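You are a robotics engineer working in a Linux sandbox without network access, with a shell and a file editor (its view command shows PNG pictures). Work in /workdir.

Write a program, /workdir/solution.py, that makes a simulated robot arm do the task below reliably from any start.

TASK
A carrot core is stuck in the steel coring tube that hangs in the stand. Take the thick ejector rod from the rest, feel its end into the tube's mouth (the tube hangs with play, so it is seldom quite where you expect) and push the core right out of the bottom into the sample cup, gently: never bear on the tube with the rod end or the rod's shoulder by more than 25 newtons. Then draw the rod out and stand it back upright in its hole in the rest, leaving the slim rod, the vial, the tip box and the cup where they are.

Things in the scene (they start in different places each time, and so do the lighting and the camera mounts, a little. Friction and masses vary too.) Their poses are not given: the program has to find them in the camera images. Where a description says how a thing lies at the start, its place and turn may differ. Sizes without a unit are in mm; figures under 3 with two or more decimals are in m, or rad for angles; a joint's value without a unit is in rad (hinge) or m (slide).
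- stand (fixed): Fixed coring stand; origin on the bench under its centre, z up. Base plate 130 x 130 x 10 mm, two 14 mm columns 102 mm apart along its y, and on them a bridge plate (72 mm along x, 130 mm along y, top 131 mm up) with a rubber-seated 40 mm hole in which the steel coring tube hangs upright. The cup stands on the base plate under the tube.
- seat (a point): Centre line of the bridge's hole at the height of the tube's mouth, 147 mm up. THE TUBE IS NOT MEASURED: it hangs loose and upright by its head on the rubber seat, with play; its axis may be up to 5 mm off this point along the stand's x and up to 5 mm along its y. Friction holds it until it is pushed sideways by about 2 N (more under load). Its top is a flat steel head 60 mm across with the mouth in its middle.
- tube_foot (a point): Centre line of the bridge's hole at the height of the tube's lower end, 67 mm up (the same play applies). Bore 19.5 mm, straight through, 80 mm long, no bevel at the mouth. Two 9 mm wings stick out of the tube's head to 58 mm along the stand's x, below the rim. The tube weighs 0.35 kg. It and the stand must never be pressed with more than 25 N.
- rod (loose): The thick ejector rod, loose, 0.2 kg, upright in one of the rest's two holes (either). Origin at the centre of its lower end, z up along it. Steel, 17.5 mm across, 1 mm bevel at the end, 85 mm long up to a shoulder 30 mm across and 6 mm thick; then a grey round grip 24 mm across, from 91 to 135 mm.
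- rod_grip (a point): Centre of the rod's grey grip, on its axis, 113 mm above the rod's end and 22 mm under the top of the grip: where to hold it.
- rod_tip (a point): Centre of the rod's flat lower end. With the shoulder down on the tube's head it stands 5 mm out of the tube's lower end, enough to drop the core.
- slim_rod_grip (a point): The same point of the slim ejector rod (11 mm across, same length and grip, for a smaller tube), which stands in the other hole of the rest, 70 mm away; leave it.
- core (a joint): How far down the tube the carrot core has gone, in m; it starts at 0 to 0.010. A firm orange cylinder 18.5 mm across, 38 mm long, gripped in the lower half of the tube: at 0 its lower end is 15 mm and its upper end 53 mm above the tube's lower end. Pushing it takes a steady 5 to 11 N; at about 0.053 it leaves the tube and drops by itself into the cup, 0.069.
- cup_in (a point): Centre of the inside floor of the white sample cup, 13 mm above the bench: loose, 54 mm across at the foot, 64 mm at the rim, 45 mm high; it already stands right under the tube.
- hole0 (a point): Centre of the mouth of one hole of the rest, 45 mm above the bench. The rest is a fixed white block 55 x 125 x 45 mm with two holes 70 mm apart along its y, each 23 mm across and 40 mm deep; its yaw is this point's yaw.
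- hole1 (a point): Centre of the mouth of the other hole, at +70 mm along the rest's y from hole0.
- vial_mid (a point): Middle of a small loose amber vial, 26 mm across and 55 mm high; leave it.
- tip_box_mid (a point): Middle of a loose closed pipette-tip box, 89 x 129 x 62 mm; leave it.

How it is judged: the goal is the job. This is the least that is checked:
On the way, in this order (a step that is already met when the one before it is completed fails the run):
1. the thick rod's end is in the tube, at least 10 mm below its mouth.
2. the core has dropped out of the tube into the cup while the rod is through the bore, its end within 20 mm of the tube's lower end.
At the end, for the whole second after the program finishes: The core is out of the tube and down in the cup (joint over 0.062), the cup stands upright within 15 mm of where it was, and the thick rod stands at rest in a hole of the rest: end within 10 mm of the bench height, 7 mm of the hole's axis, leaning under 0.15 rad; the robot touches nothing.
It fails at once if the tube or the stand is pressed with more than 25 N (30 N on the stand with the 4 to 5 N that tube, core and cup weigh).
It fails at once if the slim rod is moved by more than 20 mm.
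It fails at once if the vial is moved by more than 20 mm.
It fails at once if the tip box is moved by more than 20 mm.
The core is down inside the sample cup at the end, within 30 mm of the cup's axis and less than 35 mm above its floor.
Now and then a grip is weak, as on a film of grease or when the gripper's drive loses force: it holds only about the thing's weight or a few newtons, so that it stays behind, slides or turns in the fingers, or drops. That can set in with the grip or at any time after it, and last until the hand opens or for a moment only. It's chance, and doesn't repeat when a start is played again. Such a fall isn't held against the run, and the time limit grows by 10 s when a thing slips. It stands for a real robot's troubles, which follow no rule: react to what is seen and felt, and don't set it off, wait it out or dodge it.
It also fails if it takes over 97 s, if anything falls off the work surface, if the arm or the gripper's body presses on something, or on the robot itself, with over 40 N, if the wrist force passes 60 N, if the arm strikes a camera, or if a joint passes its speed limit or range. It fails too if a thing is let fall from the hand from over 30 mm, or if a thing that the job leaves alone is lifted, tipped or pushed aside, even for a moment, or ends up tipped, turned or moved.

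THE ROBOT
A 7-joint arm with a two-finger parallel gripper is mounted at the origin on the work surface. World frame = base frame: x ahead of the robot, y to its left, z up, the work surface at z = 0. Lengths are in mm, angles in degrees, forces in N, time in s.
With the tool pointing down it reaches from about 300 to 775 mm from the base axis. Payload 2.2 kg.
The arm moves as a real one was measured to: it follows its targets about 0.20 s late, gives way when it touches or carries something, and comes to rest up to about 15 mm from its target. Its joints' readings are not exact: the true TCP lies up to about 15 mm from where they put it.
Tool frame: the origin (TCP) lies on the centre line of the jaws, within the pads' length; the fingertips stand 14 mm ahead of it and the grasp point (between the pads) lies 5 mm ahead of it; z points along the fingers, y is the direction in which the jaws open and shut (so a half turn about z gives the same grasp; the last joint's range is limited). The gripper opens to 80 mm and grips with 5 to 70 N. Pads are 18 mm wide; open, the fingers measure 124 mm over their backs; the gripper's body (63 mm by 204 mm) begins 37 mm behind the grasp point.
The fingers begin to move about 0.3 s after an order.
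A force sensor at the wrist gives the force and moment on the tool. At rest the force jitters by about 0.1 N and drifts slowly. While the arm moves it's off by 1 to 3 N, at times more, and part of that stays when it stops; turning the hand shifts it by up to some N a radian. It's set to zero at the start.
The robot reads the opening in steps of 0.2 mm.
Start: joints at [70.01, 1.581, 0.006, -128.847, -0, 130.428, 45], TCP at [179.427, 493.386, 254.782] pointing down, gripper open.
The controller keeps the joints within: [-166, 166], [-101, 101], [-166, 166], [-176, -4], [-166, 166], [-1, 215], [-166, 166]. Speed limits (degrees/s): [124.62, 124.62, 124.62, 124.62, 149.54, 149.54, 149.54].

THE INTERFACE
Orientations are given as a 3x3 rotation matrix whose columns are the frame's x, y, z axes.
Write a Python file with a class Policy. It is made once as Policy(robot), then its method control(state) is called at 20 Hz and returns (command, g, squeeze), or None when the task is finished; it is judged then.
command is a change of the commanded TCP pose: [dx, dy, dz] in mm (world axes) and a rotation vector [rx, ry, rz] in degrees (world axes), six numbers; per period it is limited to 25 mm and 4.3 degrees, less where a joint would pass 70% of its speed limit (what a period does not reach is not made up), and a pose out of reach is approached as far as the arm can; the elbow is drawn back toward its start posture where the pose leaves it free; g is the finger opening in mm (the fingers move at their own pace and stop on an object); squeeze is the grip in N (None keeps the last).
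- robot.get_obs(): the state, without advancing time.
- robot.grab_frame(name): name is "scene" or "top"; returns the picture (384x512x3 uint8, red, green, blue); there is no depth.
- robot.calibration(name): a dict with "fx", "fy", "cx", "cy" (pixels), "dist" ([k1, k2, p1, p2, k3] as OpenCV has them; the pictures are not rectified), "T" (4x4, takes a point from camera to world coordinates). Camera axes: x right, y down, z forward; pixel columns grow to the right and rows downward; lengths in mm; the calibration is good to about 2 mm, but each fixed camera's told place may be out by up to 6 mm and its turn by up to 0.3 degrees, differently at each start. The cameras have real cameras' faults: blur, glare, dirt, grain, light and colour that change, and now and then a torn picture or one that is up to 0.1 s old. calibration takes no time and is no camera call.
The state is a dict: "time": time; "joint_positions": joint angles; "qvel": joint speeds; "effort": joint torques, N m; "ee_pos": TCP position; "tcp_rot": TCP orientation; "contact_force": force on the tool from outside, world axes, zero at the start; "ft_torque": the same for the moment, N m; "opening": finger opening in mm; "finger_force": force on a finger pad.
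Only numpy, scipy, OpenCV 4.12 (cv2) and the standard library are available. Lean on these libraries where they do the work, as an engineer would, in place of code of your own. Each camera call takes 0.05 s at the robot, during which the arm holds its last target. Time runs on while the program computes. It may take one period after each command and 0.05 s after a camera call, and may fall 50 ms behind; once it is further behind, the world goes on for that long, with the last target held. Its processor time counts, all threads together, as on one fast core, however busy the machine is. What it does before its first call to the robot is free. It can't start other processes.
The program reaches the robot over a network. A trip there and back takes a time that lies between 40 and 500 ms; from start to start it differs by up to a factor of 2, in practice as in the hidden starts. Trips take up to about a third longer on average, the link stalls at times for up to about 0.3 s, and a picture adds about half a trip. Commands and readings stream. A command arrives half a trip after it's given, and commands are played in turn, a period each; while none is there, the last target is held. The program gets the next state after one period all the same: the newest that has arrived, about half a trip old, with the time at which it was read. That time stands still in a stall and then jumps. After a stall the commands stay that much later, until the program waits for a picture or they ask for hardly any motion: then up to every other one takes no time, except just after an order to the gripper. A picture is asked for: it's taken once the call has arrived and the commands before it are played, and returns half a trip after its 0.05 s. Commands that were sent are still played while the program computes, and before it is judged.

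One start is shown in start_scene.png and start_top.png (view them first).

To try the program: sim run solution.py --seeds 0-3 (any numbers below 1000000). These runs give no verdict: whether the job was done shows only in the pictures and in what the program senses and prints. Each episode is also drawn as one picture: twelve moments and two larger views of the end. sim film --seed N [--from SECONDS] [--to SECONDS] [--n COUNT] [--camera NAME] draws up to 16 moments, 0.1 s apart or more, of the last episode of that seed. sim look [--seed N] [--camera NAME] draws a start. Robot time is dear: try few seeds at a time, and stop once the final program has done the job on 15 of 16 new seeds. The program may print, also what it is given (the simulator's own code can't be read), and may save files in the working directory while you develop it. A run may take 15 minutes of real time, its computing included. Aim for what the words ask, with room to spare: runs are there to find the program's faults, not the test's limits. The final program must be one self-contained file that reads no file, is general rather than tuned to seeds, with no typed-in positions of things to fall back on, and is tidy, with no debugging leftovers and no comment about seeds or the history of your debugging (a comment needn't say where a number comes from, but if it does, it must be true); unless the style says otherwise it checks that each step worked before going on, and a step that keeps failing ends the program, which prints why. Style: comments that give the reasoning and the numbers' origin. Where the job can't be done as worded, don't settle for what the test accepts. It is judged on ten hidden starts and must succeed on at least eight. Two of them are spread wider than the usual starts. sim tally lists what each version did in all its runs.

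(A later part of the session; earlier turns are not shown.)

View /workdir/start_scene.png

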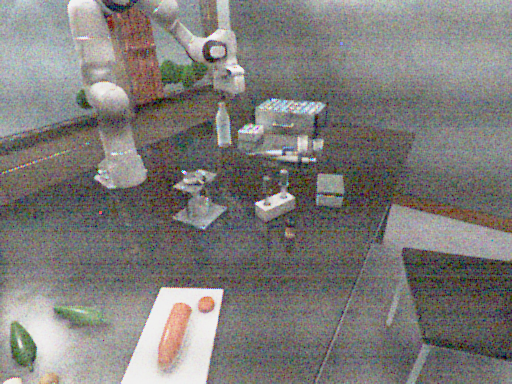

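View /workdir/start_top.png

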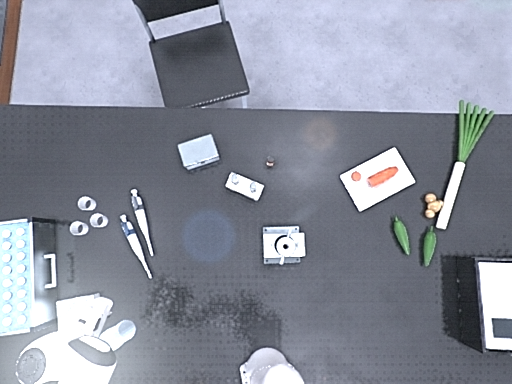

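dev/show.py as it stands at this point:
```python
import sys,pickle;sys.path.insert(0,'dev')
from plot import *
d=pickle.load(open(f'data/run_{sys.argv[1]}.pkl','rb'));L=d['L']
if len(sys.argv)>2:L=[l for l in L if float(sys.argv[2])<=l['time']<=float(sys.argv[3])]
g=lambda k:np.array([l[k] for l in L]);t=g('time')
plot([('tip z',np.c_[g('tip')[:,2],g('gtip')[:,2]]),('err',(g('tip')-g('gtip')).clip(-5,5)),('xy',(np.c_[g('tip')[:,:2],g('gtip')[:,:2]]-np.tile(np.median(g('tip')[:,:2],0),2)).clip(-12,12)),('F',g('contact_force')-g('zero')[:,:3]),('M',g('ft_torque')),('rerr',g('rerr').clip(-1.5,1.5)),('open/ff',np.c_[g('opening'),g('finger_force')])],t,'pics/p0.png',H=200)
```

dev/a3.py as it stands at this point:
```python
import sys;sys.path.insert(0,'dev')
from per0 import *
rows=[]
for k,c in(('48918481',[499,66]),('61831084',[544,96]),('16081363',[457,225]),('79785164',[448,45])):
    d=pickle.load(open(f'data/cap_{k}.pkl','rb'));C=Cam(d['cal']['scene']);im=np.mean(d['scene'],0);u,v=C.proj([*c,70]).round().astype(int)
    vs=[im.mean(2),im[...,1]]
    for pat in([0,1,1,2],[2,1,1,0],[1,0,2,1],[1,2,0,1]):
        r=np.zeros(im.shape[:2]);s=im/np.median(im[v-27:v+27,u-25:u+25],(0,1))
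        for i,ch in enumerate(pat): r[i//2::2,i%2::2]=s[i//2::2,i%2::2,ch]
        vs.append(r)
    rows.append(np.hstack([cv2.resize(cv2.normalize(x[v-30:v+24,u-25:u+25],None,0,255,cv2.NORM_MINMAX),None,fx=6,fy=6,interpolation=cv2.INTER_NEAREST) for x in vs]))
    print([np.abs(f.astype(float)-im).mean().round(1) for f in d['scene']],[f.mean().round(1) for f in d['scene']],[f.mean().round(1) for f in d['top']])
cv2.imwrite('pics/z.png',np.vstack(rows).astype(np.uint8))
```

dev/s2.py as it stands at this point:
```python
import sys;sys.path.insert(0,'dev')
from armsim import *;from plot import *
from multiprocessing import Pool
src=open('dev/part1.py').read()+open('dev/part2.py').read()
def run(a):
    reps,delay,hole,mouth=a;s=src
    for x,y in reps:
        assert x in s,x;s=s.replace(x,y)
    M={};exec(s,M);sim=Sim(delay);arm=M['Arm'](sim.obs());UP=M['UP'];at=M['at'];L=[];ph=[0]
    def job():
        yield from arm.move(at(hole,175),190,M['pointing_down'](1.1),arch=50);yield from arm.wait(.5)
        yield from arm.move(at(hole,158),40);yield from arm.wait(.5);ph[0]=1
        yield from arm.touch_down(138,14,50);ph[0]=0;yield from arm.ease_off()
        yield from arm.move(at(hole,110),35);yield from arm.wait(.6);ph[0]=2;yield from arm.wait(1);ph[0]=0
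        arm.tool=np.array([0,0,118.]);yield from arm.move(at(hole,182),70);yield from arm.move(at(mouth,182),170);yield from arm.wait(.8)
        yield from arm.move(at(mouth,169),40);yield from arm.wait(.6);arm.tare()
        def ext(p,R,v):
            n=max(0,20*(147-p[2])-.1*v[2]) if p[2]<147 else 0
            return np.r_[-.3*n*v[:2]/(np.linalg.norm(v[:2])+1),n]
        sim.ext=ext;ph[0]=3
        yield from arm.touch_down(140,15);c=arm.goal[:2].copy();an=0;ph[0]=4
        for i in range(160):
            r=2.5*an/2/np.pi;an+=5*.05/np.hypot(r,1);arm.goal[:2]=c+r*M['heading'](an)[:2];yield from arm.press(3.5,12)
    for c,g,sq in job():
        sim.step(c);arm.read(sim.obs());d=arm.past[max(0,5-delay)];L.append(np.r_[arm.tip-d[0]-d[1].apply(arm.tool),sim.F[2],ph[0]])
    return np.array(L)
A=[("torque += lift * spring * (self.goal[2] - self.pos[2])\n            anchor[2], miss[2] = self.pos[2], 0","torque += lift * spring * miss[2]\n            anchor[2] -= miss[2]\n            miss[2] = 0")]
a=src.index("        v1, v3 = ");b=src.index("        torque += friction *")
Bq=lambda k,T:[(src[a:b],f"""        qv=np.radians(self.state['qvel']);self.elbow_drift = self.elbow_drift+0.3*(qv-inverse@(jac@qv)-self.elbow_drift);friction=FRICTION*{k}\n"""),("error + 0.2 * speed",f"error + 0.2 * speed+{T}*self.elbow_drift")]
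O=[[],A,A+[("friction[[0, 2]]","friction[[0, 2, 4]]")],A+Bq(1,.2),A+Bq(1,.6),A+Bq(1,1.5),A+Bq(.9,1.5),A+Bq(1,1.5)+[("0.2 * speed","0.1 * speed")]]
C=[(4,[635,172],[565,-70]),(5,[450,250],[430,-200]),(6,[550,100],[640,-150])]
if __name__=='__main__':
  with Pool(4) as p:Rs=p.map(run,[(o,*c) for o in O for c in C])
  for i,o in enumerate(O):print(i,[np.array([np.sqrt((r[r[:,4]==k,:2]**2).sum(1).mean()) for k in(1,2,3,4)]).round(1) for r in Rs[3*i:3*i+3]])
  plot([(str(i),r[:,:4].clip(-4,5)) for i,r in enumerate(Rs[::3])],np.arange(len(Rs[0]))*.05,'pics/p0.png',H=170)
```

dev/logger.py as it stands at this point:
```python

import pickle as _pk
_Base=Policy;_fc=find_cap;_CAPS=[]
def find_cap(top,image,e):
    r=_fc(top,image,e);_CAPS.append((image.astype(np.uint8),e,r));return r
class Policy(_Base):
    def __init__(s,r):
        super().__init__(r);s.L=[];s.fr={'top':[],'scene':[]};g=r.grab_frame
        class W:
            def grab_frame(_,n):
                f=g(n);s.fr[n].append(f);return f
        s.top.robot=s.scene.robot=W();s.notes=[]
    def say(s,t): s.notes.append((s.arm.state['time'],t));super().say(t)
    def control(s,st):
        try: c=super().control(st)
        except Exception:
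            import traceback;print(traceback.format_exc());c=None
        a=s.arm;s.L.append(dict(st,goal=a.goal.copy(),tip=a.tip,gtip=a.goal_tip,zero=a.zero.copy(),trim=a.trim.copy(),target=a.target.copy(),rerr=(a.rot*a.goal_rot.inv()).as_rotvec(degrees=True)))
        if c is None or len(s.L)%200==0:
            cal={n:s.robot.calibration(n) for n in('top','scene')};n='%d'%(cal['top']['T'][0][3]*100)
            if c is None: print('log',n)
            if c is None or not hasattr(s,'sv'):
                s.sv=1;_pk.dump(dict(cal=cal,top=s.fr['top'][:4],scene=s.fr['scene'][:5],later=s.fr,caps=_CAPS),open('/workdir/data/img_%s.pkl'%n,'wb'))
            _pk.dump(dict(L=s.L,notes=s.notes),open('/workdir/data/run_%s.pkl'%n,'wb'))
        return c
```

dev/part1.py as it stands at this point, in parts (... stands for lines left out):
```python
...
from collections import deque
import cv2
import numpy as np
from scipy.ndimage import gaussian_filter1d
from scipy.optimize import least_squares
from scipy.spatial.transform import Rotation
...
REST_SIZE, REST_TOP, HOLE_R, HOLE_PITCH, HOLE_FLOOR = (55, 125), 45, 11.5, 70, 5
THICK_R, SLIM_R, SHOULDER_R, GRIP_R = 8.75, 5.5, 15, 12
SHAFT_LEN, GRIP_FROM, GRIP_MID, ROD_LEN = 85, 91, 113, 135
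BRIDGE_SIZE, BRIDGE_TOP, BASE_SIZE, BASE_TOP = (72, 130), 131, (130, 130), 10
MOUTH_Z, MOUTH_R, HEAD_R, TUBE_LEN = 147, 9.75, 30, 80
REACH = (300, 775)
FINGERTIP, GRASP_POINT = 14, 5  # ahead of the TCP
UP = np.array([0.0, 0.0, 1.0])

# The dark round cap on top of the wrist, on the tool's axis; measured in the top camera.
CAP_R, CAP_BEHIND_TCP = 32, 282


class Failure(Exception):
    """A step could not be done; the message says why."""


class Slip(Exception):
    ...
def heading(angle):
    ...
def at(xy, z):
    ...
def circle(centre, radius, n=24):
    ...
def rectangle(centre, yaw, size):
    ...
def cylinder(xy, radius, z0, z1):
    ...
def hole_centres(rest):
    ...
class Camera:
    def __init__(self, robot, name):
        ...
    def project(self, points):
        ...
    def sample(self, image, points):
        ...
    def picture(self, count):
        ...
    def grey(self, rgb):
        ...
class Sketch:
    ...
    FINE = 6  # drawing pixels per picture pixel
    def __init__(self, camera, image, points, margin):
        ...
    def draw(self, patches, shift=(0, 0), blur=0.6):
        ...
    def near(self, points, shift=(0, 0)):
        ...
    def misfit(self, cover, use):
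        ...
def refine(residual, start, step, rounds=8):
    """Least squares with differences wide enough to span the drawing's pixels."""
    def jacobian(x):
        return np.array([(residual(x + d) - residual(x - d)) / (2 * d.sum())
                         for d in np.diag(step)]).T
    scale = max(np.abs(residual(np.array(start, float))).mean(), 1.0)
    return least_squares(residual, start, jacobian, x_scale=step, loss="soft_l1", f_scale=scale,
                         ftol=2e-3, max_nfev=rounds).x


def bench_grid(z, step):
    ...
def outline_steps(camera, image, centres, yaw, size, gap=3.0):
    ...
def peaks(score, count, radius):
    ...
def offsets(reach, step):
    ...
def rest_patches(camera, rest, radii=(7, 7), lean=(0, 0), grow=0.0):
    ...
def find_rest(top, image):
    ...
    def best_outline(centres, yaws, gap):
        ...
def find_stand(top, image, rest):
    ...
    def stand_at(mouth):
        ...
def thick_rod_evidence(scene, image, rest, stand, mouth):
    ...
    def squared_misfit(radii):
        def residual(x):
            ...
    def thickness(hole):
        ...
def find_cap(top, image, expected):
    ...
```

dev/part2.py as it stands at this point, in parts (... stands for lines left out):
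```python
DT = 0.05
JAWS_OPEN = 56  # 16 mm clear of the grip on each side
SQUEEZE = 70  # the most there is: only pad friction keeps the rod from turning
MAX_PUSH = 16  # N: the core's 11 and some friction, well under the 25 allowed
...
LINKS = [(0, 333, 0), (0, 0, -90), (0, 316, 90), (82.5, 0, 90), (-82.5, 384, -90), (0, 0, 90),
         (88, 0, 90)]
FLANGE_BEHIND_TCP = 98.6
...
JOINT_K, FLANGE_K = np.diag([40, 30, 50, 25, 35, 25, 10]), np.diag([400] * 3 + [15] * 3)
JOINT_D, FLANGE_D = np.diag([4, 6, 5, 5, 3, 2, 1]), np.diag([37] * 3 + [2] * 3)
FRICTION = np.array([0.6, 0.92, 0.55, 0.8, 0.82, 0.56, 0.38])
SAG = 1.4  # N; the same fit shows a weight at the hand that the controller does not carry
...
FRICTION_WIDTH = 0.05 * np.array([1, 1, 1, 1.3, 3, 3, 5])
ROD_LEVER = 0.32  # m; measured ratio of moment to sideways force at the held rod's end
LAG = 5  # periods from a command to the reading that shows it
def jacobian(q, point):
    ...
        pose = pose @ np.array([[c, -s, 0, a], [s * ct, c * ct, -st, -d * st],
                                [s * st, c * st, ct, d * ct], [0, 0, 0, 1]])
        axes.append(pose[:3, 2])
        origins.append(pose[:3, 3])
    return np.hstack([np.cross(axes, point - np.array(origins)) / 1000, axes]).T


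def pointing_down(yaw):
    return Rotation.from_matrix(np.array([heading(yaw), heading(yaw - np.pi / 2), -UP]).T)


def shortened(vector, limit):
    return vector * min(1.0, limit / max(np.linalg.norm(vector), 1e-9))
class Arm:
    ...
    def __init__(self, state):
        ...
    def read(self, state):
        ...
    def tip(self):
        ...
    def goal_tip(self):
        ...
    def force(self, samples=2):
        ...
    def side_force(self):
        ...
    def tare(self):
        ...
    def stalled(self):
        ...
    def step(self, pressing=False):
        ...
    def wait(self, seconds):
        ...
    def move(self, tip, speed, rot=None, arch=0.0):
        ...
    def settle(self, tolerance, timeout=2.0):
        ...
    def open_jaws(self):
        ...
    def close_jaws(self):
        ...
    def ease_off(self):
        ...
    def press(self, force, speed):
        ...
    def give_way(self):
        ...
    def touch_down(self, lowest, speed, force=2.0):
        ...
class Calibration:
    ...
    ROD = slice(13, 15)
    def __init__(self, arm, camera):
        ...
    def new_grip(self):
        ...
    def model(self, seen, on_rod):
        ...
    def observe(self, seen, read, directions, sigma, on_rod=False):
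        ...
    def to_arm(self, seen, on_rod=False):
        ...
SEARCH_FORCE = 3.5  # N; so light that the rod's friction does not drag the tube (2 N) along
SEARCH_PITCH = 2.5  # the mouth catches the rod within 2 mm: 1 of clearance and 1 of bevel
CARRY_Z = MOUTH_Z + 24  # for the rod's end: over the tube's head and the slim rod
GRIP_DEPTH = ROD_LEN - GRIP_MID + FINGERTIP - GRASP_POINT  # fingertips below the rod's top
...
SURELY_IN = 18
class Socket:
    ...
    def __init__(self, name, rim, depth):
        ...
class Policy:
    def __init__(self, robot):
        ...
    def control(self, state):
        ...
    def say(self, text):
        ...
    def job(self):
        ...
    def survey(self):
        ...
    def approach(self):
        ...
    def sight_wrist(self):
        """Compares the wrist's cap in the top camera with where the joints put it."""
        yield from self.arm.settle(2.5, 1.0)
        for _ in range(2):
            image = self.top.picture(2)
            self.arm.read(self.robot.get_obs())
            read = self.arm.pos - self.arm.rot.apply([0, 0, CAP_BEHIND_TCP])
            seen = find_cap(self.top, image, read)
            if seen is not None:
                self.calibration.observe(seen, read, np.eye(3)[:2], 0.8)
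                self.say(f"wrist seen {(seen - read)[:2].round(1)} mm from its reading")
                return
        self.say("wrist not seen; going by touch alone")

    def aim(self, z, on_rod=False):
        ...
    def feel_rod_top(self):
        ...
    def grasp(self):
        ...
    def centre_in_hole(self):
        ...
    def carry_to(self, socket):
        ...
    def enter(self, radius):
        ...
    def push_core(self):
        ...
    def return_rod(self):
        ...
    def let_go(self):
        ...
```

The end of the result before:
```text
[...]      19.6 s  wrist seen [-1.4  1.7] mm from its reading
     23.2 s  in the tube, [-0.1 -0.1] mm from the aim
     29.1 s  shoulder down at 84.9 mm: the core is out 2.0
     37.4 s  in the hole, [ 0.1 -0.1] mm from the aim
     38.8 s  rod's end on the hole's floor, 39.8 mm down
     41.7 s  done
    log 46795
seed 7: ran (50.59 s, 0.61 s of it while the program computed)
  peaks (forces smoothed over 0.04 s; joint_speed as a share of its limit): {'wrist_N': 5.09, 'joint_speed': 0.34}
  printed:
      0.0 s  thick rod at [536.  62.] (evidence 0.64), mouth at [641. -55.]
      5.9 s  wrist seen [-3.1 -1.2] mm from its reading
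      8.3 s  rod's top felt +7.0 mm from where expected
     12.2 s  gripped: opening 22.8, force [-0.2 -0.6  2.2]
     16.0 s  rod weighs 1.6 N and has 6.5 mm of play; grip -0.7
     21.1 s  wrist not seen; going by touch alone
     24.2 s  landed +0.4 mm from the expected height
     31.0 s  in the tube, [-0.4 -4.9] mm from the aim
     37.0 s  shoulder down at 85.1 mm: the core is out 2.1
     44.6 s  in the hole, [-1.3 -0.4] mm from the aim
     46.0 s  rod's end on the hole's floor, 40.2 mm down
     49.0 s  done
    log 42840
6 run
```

```bash
cd /workdir; python3 dev/show.py 43185 36 55; cp pics/p0.png pics/p1.png; python3 dev/show.py 44057 22 41; cat > dev/c2.py <<'E'
import sys,glob,pickle;sys.path.insert(0,'dev')
from part1 import *
class Rb:
    def __init__(s,d): s.d=d
    def calibration(s,n): return s.d['cal'][n]
T=[]
for f in sorted(glob.glob('data/img_*')):
    d=pickle.load(open(f,'rb'));top=Camera(Rb(d),'top')
    for im,e,r in d['caps'][:3]:
        if r is None and T and last is None: continue
        last=r
        g=np.stack(np.meshgrid(np.arange(50,-50,-.4),np.arange(50,-50,-.4),indexing='ij'),-1);P=e+np.concatenate([g,g[...,:1]*0],-1)
        t=cv2.cvtColor(top.sample(im,P),8)
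        if r is not None: cv2.circle(t,(int((50-(r-e)[1])/.4),int((50-(r-e)[0])/.4)),80,(0,0,255))
        cv2.putText(t,f[9:14]+str(((e-top.pos)[:2]/(top.pos-e)[2]).round(2)),(2,12),0,.45,(0,200,0));T.append(t)
T=T[:32]
while len(T)%6:T.append(T[0]*0)
cv2.imwrite('pics/z.png',np.vstack([np.hstack(T[i:i+6]) for i in range(0,len(T),6)]))
E
python3 dev/c2.py
```

View /workdir/pics/p1.png

View /workdir/pics/p0.png

View /workdir/pics/z.png

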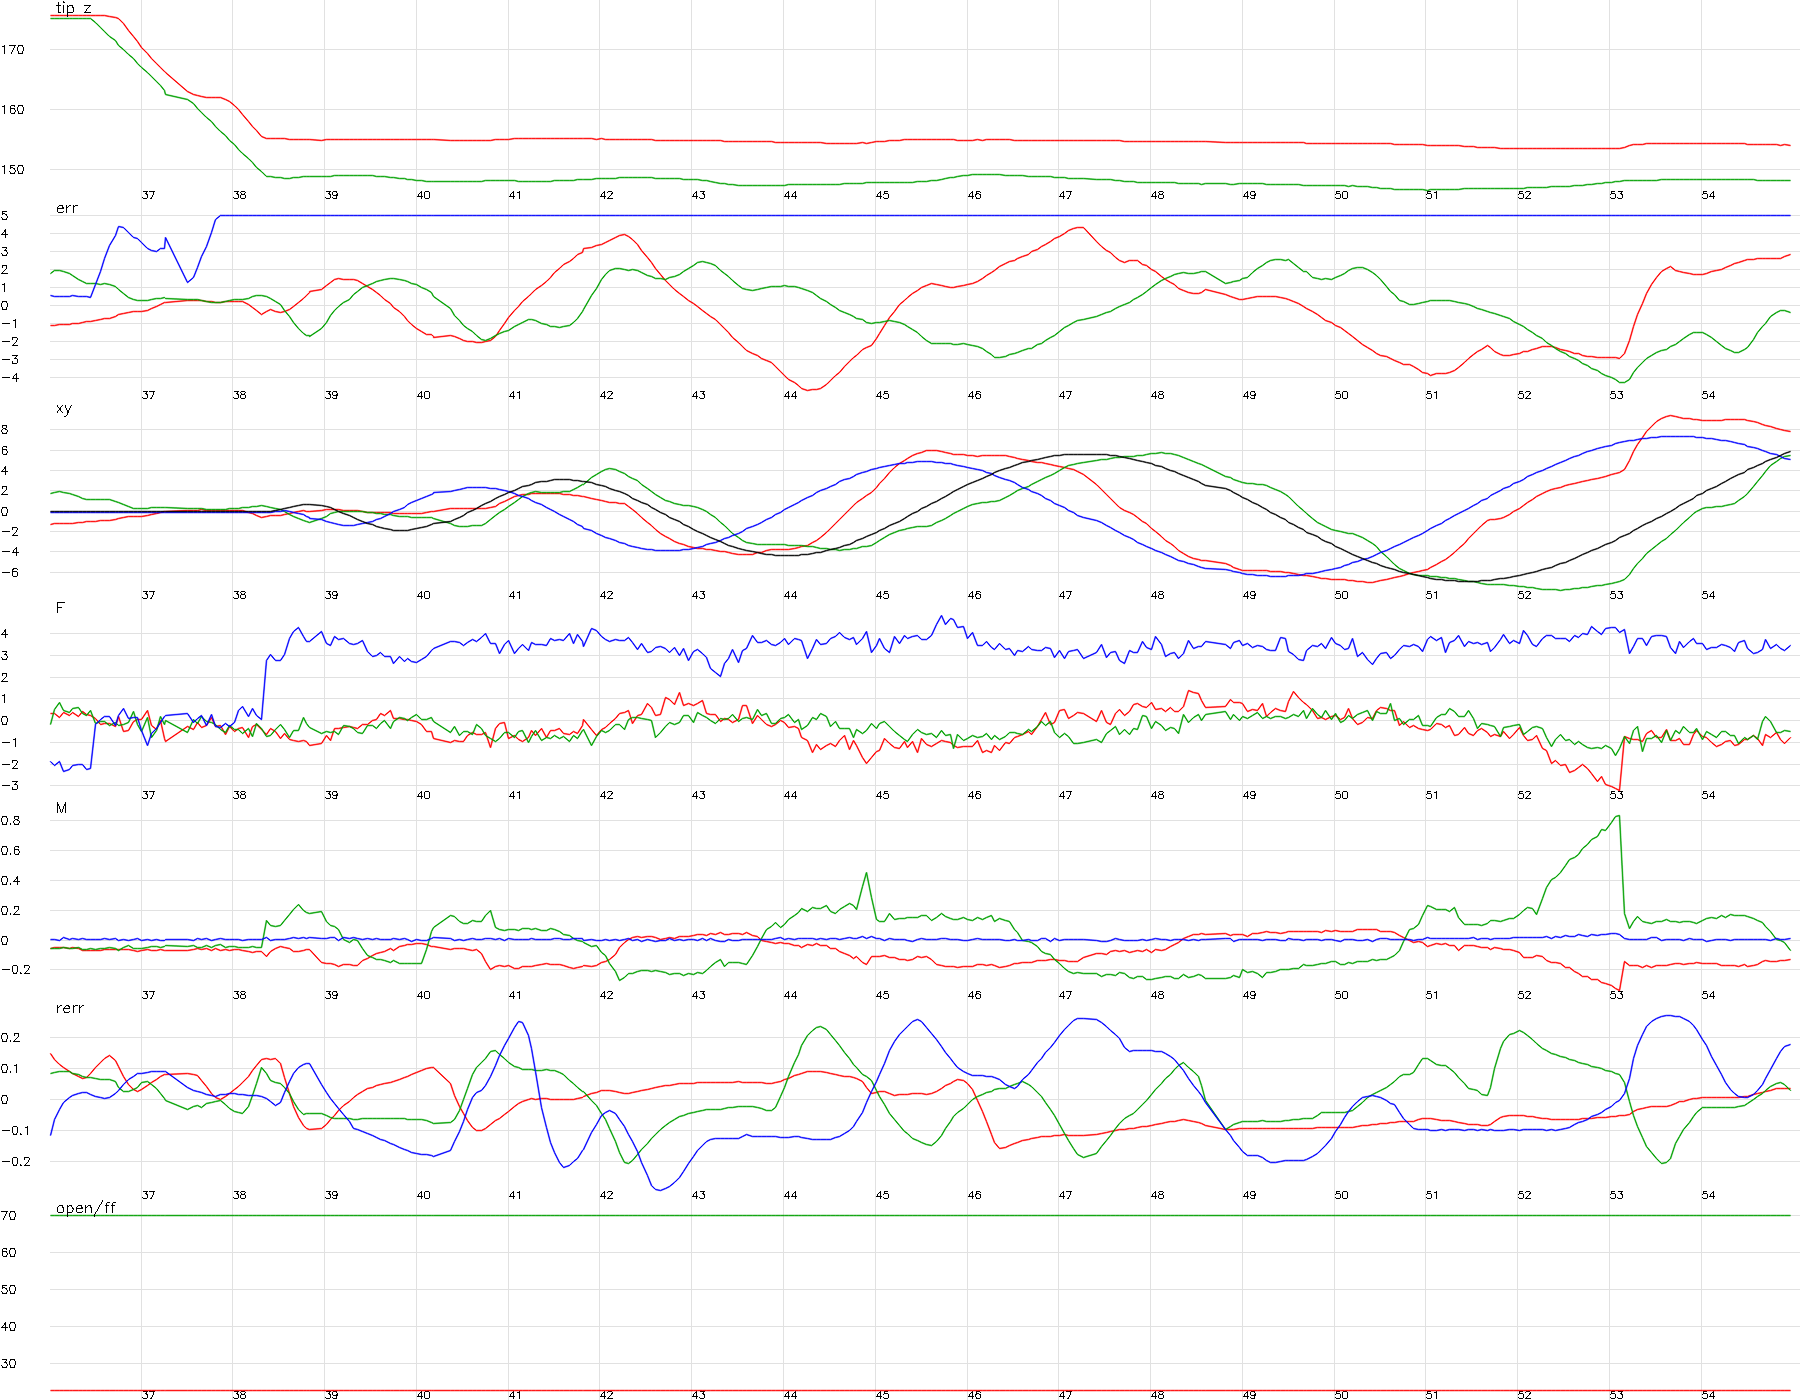

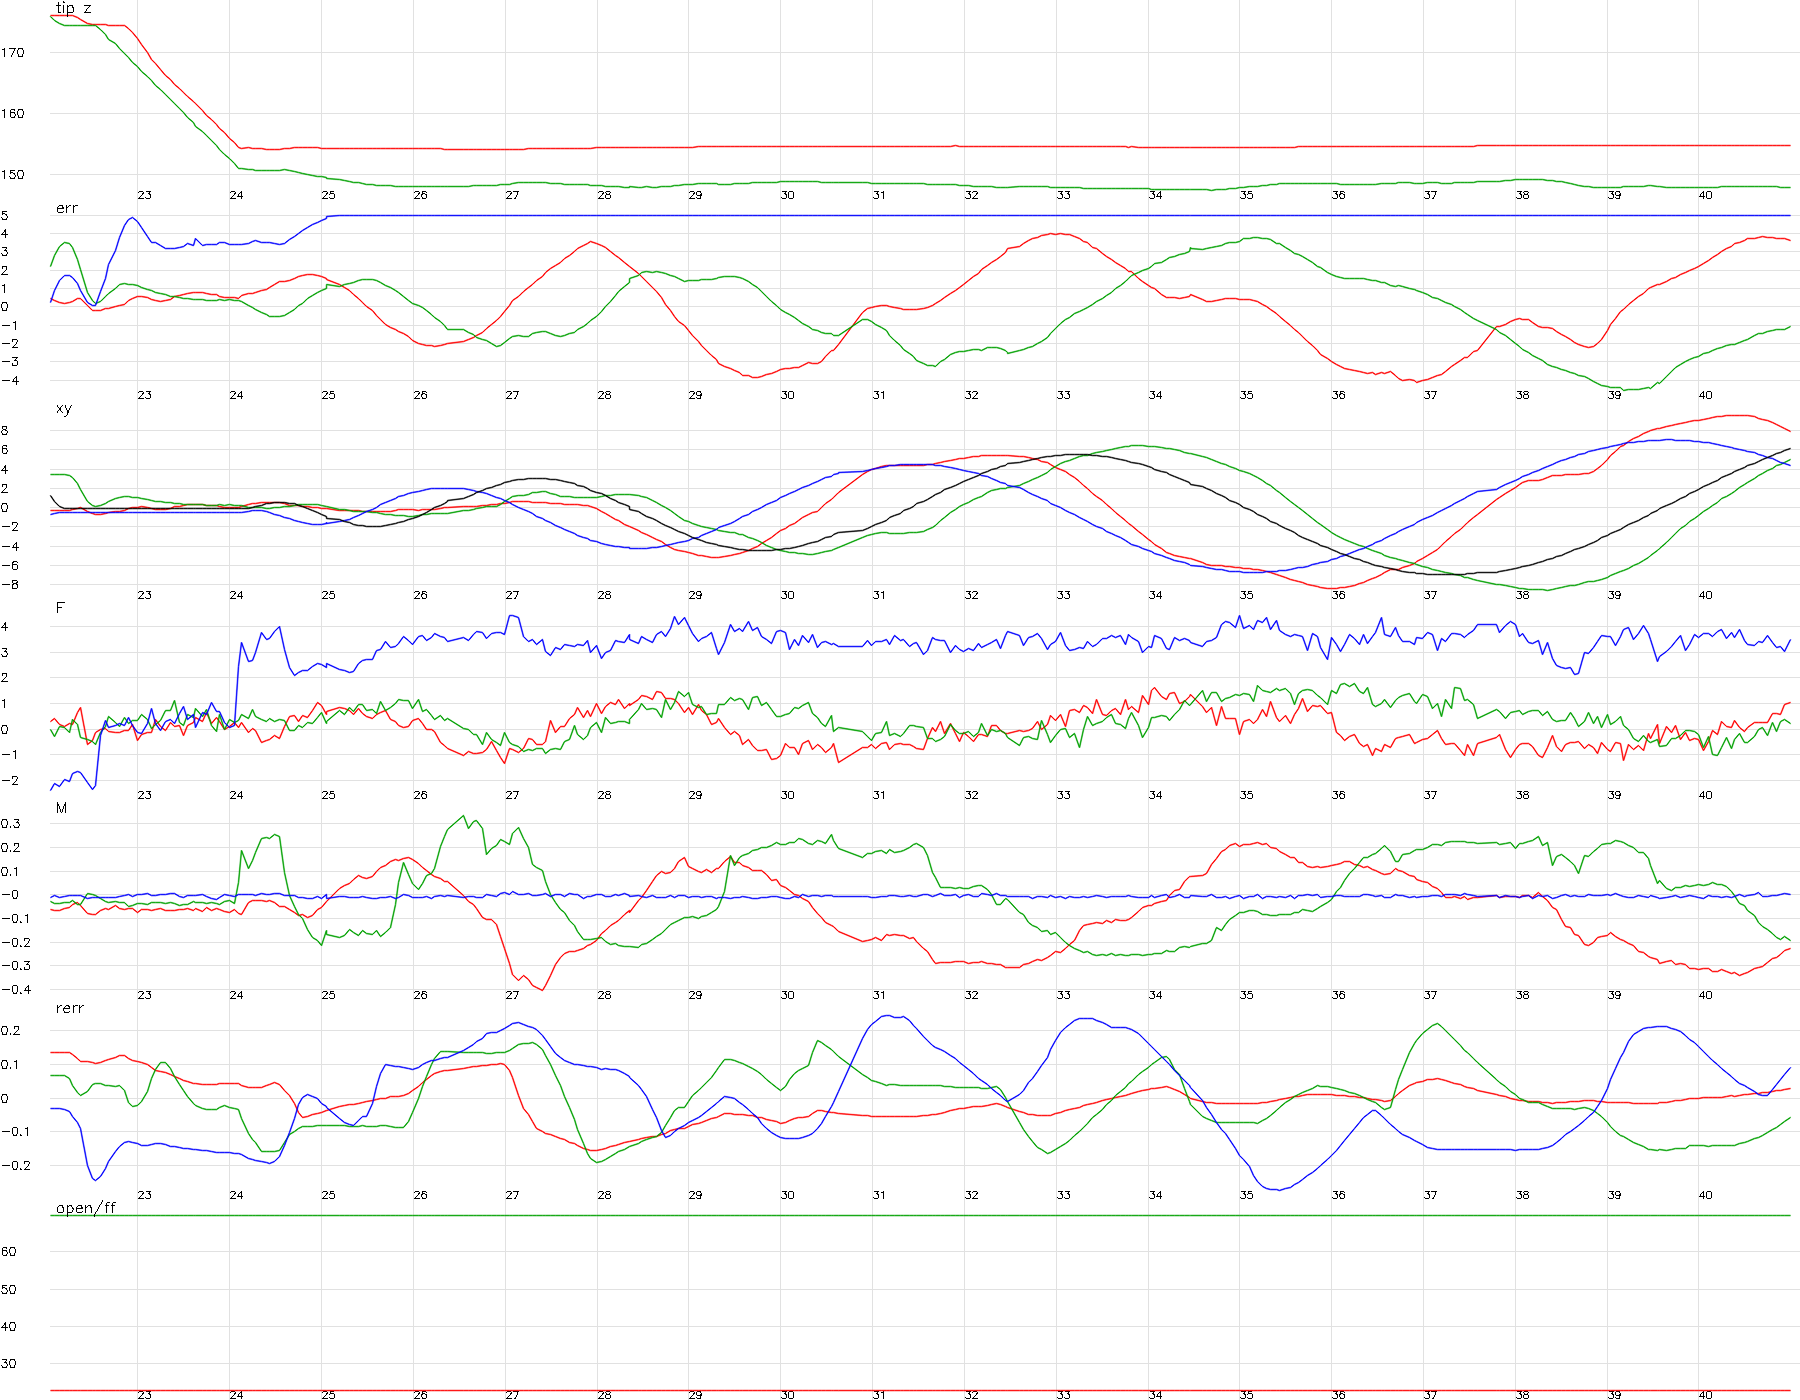

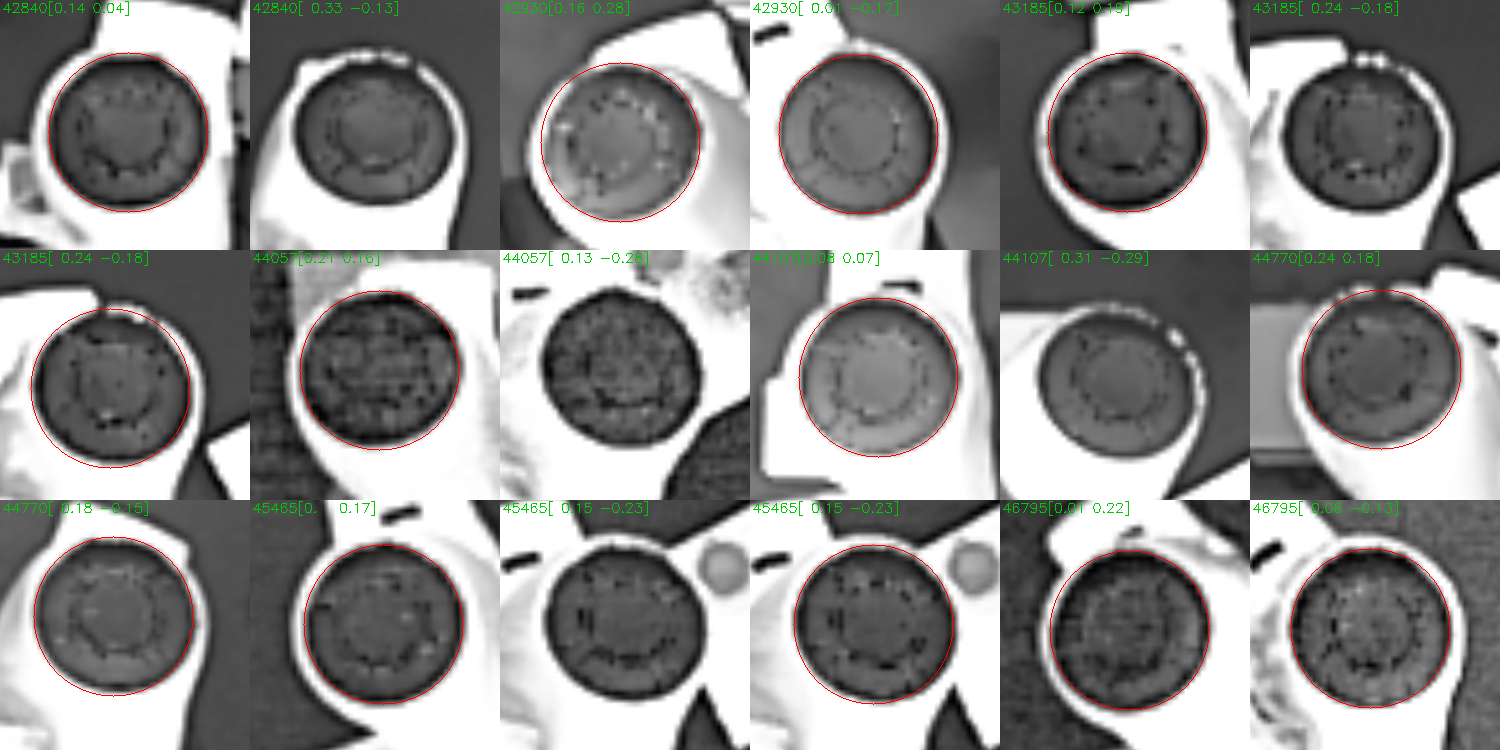

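```bash
cd /workdir; cat > dev/paths.py <<'E'
import sys,pickle,numpy as np,cv2
T=[]
for k in sys.argv[1:]:
    d=pickle.load(open(f'data/run_{k}.pkl','rb'));L=d['L'];N=d['notes']
    i=[j for j,n in enumerate(N) if n[1].startswith('landed')]
    if not i: continue
    t0=N[i[0]][0];t1=min(N[i[0]+1][0]+.5,t0+17);L=[l for l in L if t0-.3<=l['time']<=t1];P=np.array([l['tip'] for l in L]);c=L[0]['gtip'];z0=np.median(P[6:,2]) if len(P)>80 else P[8,2]
    im=np.full((600,600,3),255,np.uint8);X=lambda p:(int(300+30*(p[0]-c[0])),int(300-30*(p[1]-c[1])))
    for r in range(2,10,2):cv2.circle(im,(300,300),30*r,(220,)*3)
    for l,p in zip(L,P):
        col=cv2.applyColorMap(np.uint8([[np.clip((z0+.2-p[2])/1.2,0,1)*255]]),cv2.COLORMAP_JET)[0,0].tolist();cv2.circle(im,X(p),4,col,-1)
        f=np.cross([0,0,1],l['ft_torque']-l['zero'][3:])/.32 if len(l['zero'])>3 else np.zeros(3);cv2.line(im,X(p),X(p+f*.8),(90,90,90))
    cv2.putText(im,k,(2,12),0,.5,0);T.append(im)
while len(T)%3:T.append(T[0]*0)
cv2.imwrite('pics/z.png',np.vstack([np.hstack(T[i:i+3]) for i in range(0,len(T),3)]))
E
python3 dev/paths.py 44057 43185 45465 44107 42840 44770
```

View /workdir/pics/z.png

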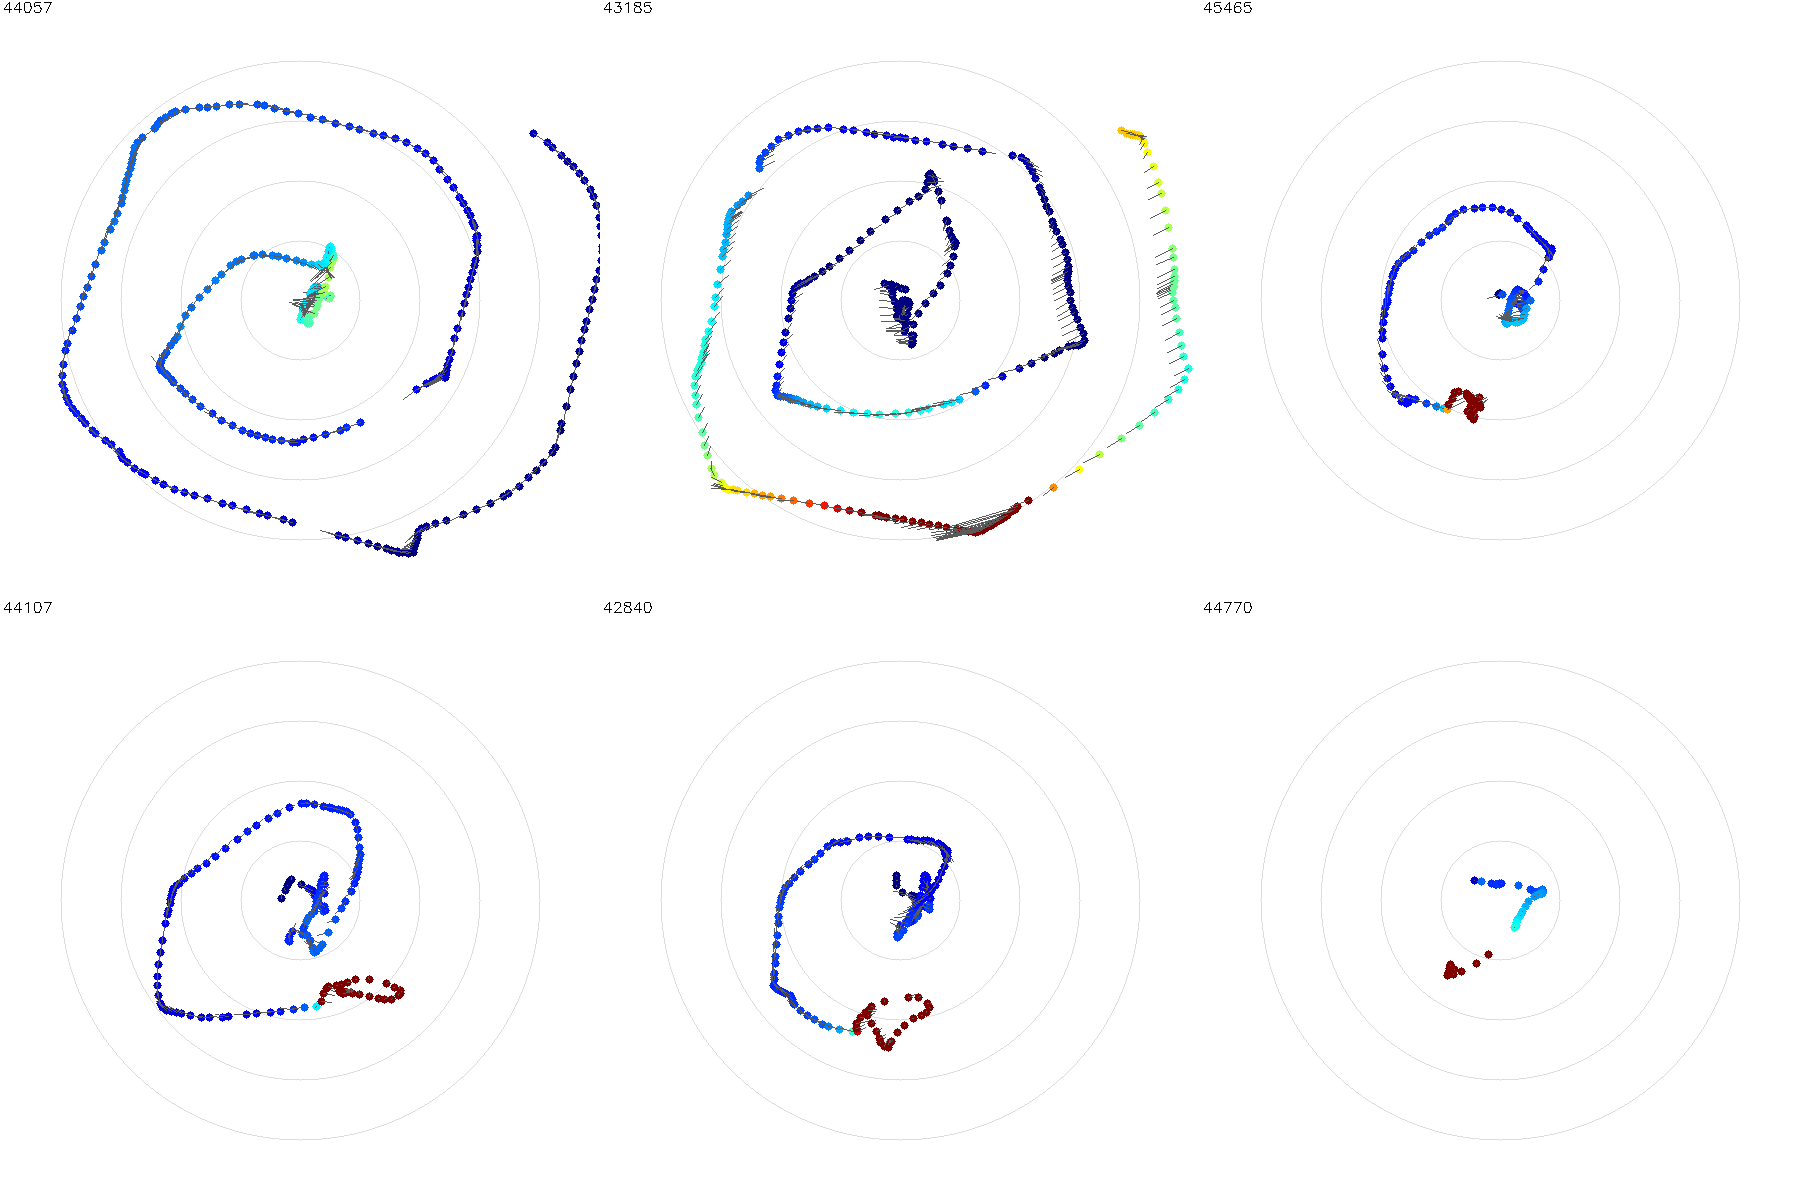

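```bash
cd /workdir; python3 - <<'E'
s=open('dev/part1.py').read()
a=s.index("def find_cap")
s=s[:a]+'''def find_cap(top, image, expected, outward):
    """Where the dark cap on top of the wrist is seen, at the expected height; None if unsure.
    `outward` is the direction in which the cap slopes down."""
    flat = circle(np.zeros(3), 1, 48)
    spokes = flat - CAP_SLOPE * (flat @ outward)[:, None] * UP
    centres = expected + offsets(24, 2)
    step = (top.sample(image, centres[:, None] + spokes * (CAP_R + 2))
            - top.sample(image, centres[:, None] + spokes * (CAP_R - 2)))
    centre = centres[np.sqrt(step.clip(0)).mean(1).argmax()]
    radii = np.arange(CAP_R - 5, CAP_R + 5, 0.25)
    profile = top.sample(image, centre + spokes[:, None] * radii[:, None])
    rise = gaussian_filter1d(profile, 4, axis=1, order=1, mode="nearest")
    rim = flat[:, :2] * radii[rise.argmax(1), None]
    fit = least_squares(lambda x: np.linalg.norm(rim - x[:2], axis=1) - x[2], [0, 0, CAP_R],
                        loss="cauchy", f_scale=0.5)
    global FIT;FIT=fit
    if abs(fit.x[2] - CAP_R) > 2.5 or np.mean(np.abs(fit.fun) < 1.5) < 0.6:
        return None
    return centre + at(fit.x, 0)

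'''
s=s.replace("CAP_R, CAP_BEHIND_TCP = 32, 282","CAP_R, CAP_SLOPE, CAP_BEHIND_TCP = 32, 0.3, 282")
open('dev/part1.py','w').write(s)
s=open('dev/part2.py').read()
a=s.index("def jacobian");b=s.index("def pointing_down")
s=s[:a]+'''def link_poses(q):
    poses = [np.eye(4)]
    for (a, d, twist), angle in zip(LINKS, q):
        ct, st = np.cos(np.radians(twist)), np.sin(np.radians(twist))
        c, s = np.cos(angle), np.sin(angle)
        poses.append(poses[-1] @ np.array([[c, -s, 0, a], [s * ct, c * ct, -st, -d * st],
                                           [s * st, c * st, ct, d * ct], [0, 0, 0, 1]]))
    return np.array(poses[1:])


def jacobian(q, point):
    """Motion of a point on the hand (m, rad) per joint angle (rad)."""
    poses = link_poses(q)
    axes, origins = poses[:, :3, 2], poses[:, :3, 3]
    return np.hstack([np.cross(axes, point - origins) / 1000, axes]).T


'''+s[b:]
s=s.replace("find_cap(self.top, image, read)","find_cap(self.top, image, read, link_poses(self.arm.q)[5, :3, 0])")
open('dev/part2.py','w').write(s)
E
sed -i 's/def find_cap(top,image,e):/def find_cap(top,image,e,o):/; s/r=_fc(top,image,e)/r=_fc(top,image,e,o)/' dev/logger.py
cat > dev/replay.py <<'E'
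import sys,glob,pickle,numpy as np
M={};exec(open('dev/part1.py').read()+open('dev/part2.py').read(),M);globals().update(M)
np.set_printoptions(precision=1,suppress=True,linewidth=170)
class Rb:
    def __init__(s,d): s.d=d;s.i=0
    def calibration(s,n): return s.d['cal'][n]
    def grab_frame(s,n): s.i+=1;return s.d[n][s.i%len(s.d[n])]
class A:pass
def load(k):
    d=pickle.load(open(f'data/img_{k}.pkl','rb'));r=pickle.load(open(f'data/run_{k}.pkl','rb'));L,N=r['L'],r['notes'];top=Camera(Rb(d),'top')
    if any('new grip' in n[1] for n in N) or not any('done' in n[1] for n in N): return
    im=top.picture(4);rest=find_rest(top,im);mouth,_=find_stand(top,im,rest);t=np.array([l['time'] for l in L])
    S=lambda key,j=0,dt=0:L[np.searchsorted(t,[n[0] for n in N if any(x in n[1] for x in key.split('|'))][j]+dt)]
    w=[S('wrist',0),S('wrist',1)];fr=d['later']['top'];caps=[d['caps'][0][0],d['caps'][-1][0]]
    g=S('gripped');hole=min(hole_centres(rest),key=lambda h:np.linalg.norm((h-g['tip'])[:2]));sh=S('shoulder');z=sh['tip'][2]+85
    ent=np.mean([l['tip'] for l in L if S('wrist',1)['time']<l['time']<sh['time'] and z-25<l['tip'][2]<z-2],0)
    return dict(k=k,top=top,mouth=mouth,hole=hole,w=w,caps=caps,touch=S('top felt'),grip=S('gripped',0,.06),mid=S('play',0,.5),ent=ent,z=z)
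def replay(e,h=282,sl=.3,sig=.8,prior=None,usecap=(1,1),verbose=False):
    M['CAP_SLOPE']=sl;arm=A();cal=Calibration(arm,e['top'])
    if prior:prior(cal)
    def st(l): arm.q=np.radians(l['joint_positions']);arm.rot=Rotation.from_matrix(l['tcp_rot'])
    res=[]
    def cap(i):
        l=e['w'][i];st(l);read=l['ee_pos']-h*l['tcp_rot'][:,2];key=(i,h,sl)
        if key not in e: e[key]=(find_cap(e['top'],e['caps'][i].astype(np.float32),read,link_poses(arm.q)[5,:3,0]),M['FIT'])
        s,f=e[key];res.append((np.median(np.abs(f.fun)),f.x[2]))
        if s is not None and usecap[i]:cal.observe(s,read,np.eye(3)[:2],sig)
    cap(0);st(e['touch']);cal.observe(at(e['hole'],140),e['touch']['tip'],UP,.5)
    st(e['grip']);ac,jw=arm.rot.as_matrix().T[:2];g=(e['mid']['gtip']-cal.to_arm(at(e['hole'],10)))@jw
    cal.new_grip();cal.observe(at(e['hole'],5),e['grip']['tip'],ac,.8,True);cal.observe(at(e['hole'],10),e['mid']['gtip'],jw,.5,True);cap(1)
    p=cal.to_arm(e['mouth'],True);return np.r_[(e['ent']-p)[:2],e['z']-p[2],g],np.array(res),cal.x
import os
cache=pickle.load(open('data/rc.pkl','rb')) if os.path.exists('data/rc.pkl') else {}
if __name__=='__main__':
    E=[e for e in(load(f[9:-4]) for f in sorted(glob.glob('data/run_*'))) if e]
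    for sl in(.2,.3,.35,.4,.5): print(sl,np.round(np.mean([replay(e,sl=sl)[1] for e in E],(0,1))*100))
    for h in(262,268,274,282):
        R=np.array([replay(e,h=h,sl=.35)[0] for e in E]);print(h,R.mean(0),R.std(0));print(R.T)
    R=np.array([replay(e,h=268,sl=.35,usecap=(0,0))[0] for e in E]);print('nocap',R.mean(0),R.std(0));print(R.T)
E
python3 dev/replay.py
```

```text
0.2 [  35. 3214.]
0.3 [  28. 3243.]
0.35 [  29. 3261.]
0.4 [  32. 3279.]
0.5 [  47. 3314.]
262 [-1.7 -4.3  0.1  3.4] [2.7 1.6 0.3 1.3]
[[-0.2 -6.5  1.6 -4.1 -0.5 -0.4]
 [-4.2 -4.2 -4.7 -2.4 -7.4 -2.8]
 [-0.1  0.1 -0.  -0.1  0.5  0.4]
 [ 2.9  5.4  2.4  5.2  2.   2.9]]
268 [-1.8 -3.6  0.   2.5] [2.4 1.5 0.2 1. ]
[[-0.6 -6.1  1.  -3.9 -0.9 -0.5]
 [-4.  -3.4 -3.9 -2.  -6.3 -2. ]
 [-0.1 -0.1 -0.1 -0.2  0.4  0.3]
 [ 2.   3.7  1.8  3.9  1.6  1.9]]
274 [-2.  -2.9 -0.1  1.6] [2.1 1.4 0.2 0.8]
[[-0.9 -5.6  0.3 -3.9 -1.2 -0.6]
 [-3.8 -2.6 -3.1 -1.4 -5.1 -1.2]
 [-0.1 -0.3 -0.1 -0.3  0.3  0.1]
 [ 1.   2.2  1.3  3.   1.1  0.9]]
282 [-2.1 -2.  -0.2  0.3] [1.6 1.3 0.2 0.6]
[[-1.4 -4.8 -0.6 -3.7 -1.7 -0.5]
 [-3.6 -1.8 -2.1 -0.8 -3.7 -0.1]
 [-0.1 -0.5 -0.2 -0.4  0.2 -0.1]
 [-0.4 -0.   0.6  1.4  0.6 -0.4]]
nocap [-1.6 -2.9 -0.   1.1] [1.8 1.1 0.1 2.5]
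[[-1.2 -3.7  1.4 -4.  -1.6 -0.6]
 [-3.8 -3.2 -2.8 -2.8 -4.3 -0.7]
 [-0.1 -0.1 -0.1  0.   0.2  0.1]
 [ 1.6  5.1  0.6 -3.4  0.5  1.9]]
```

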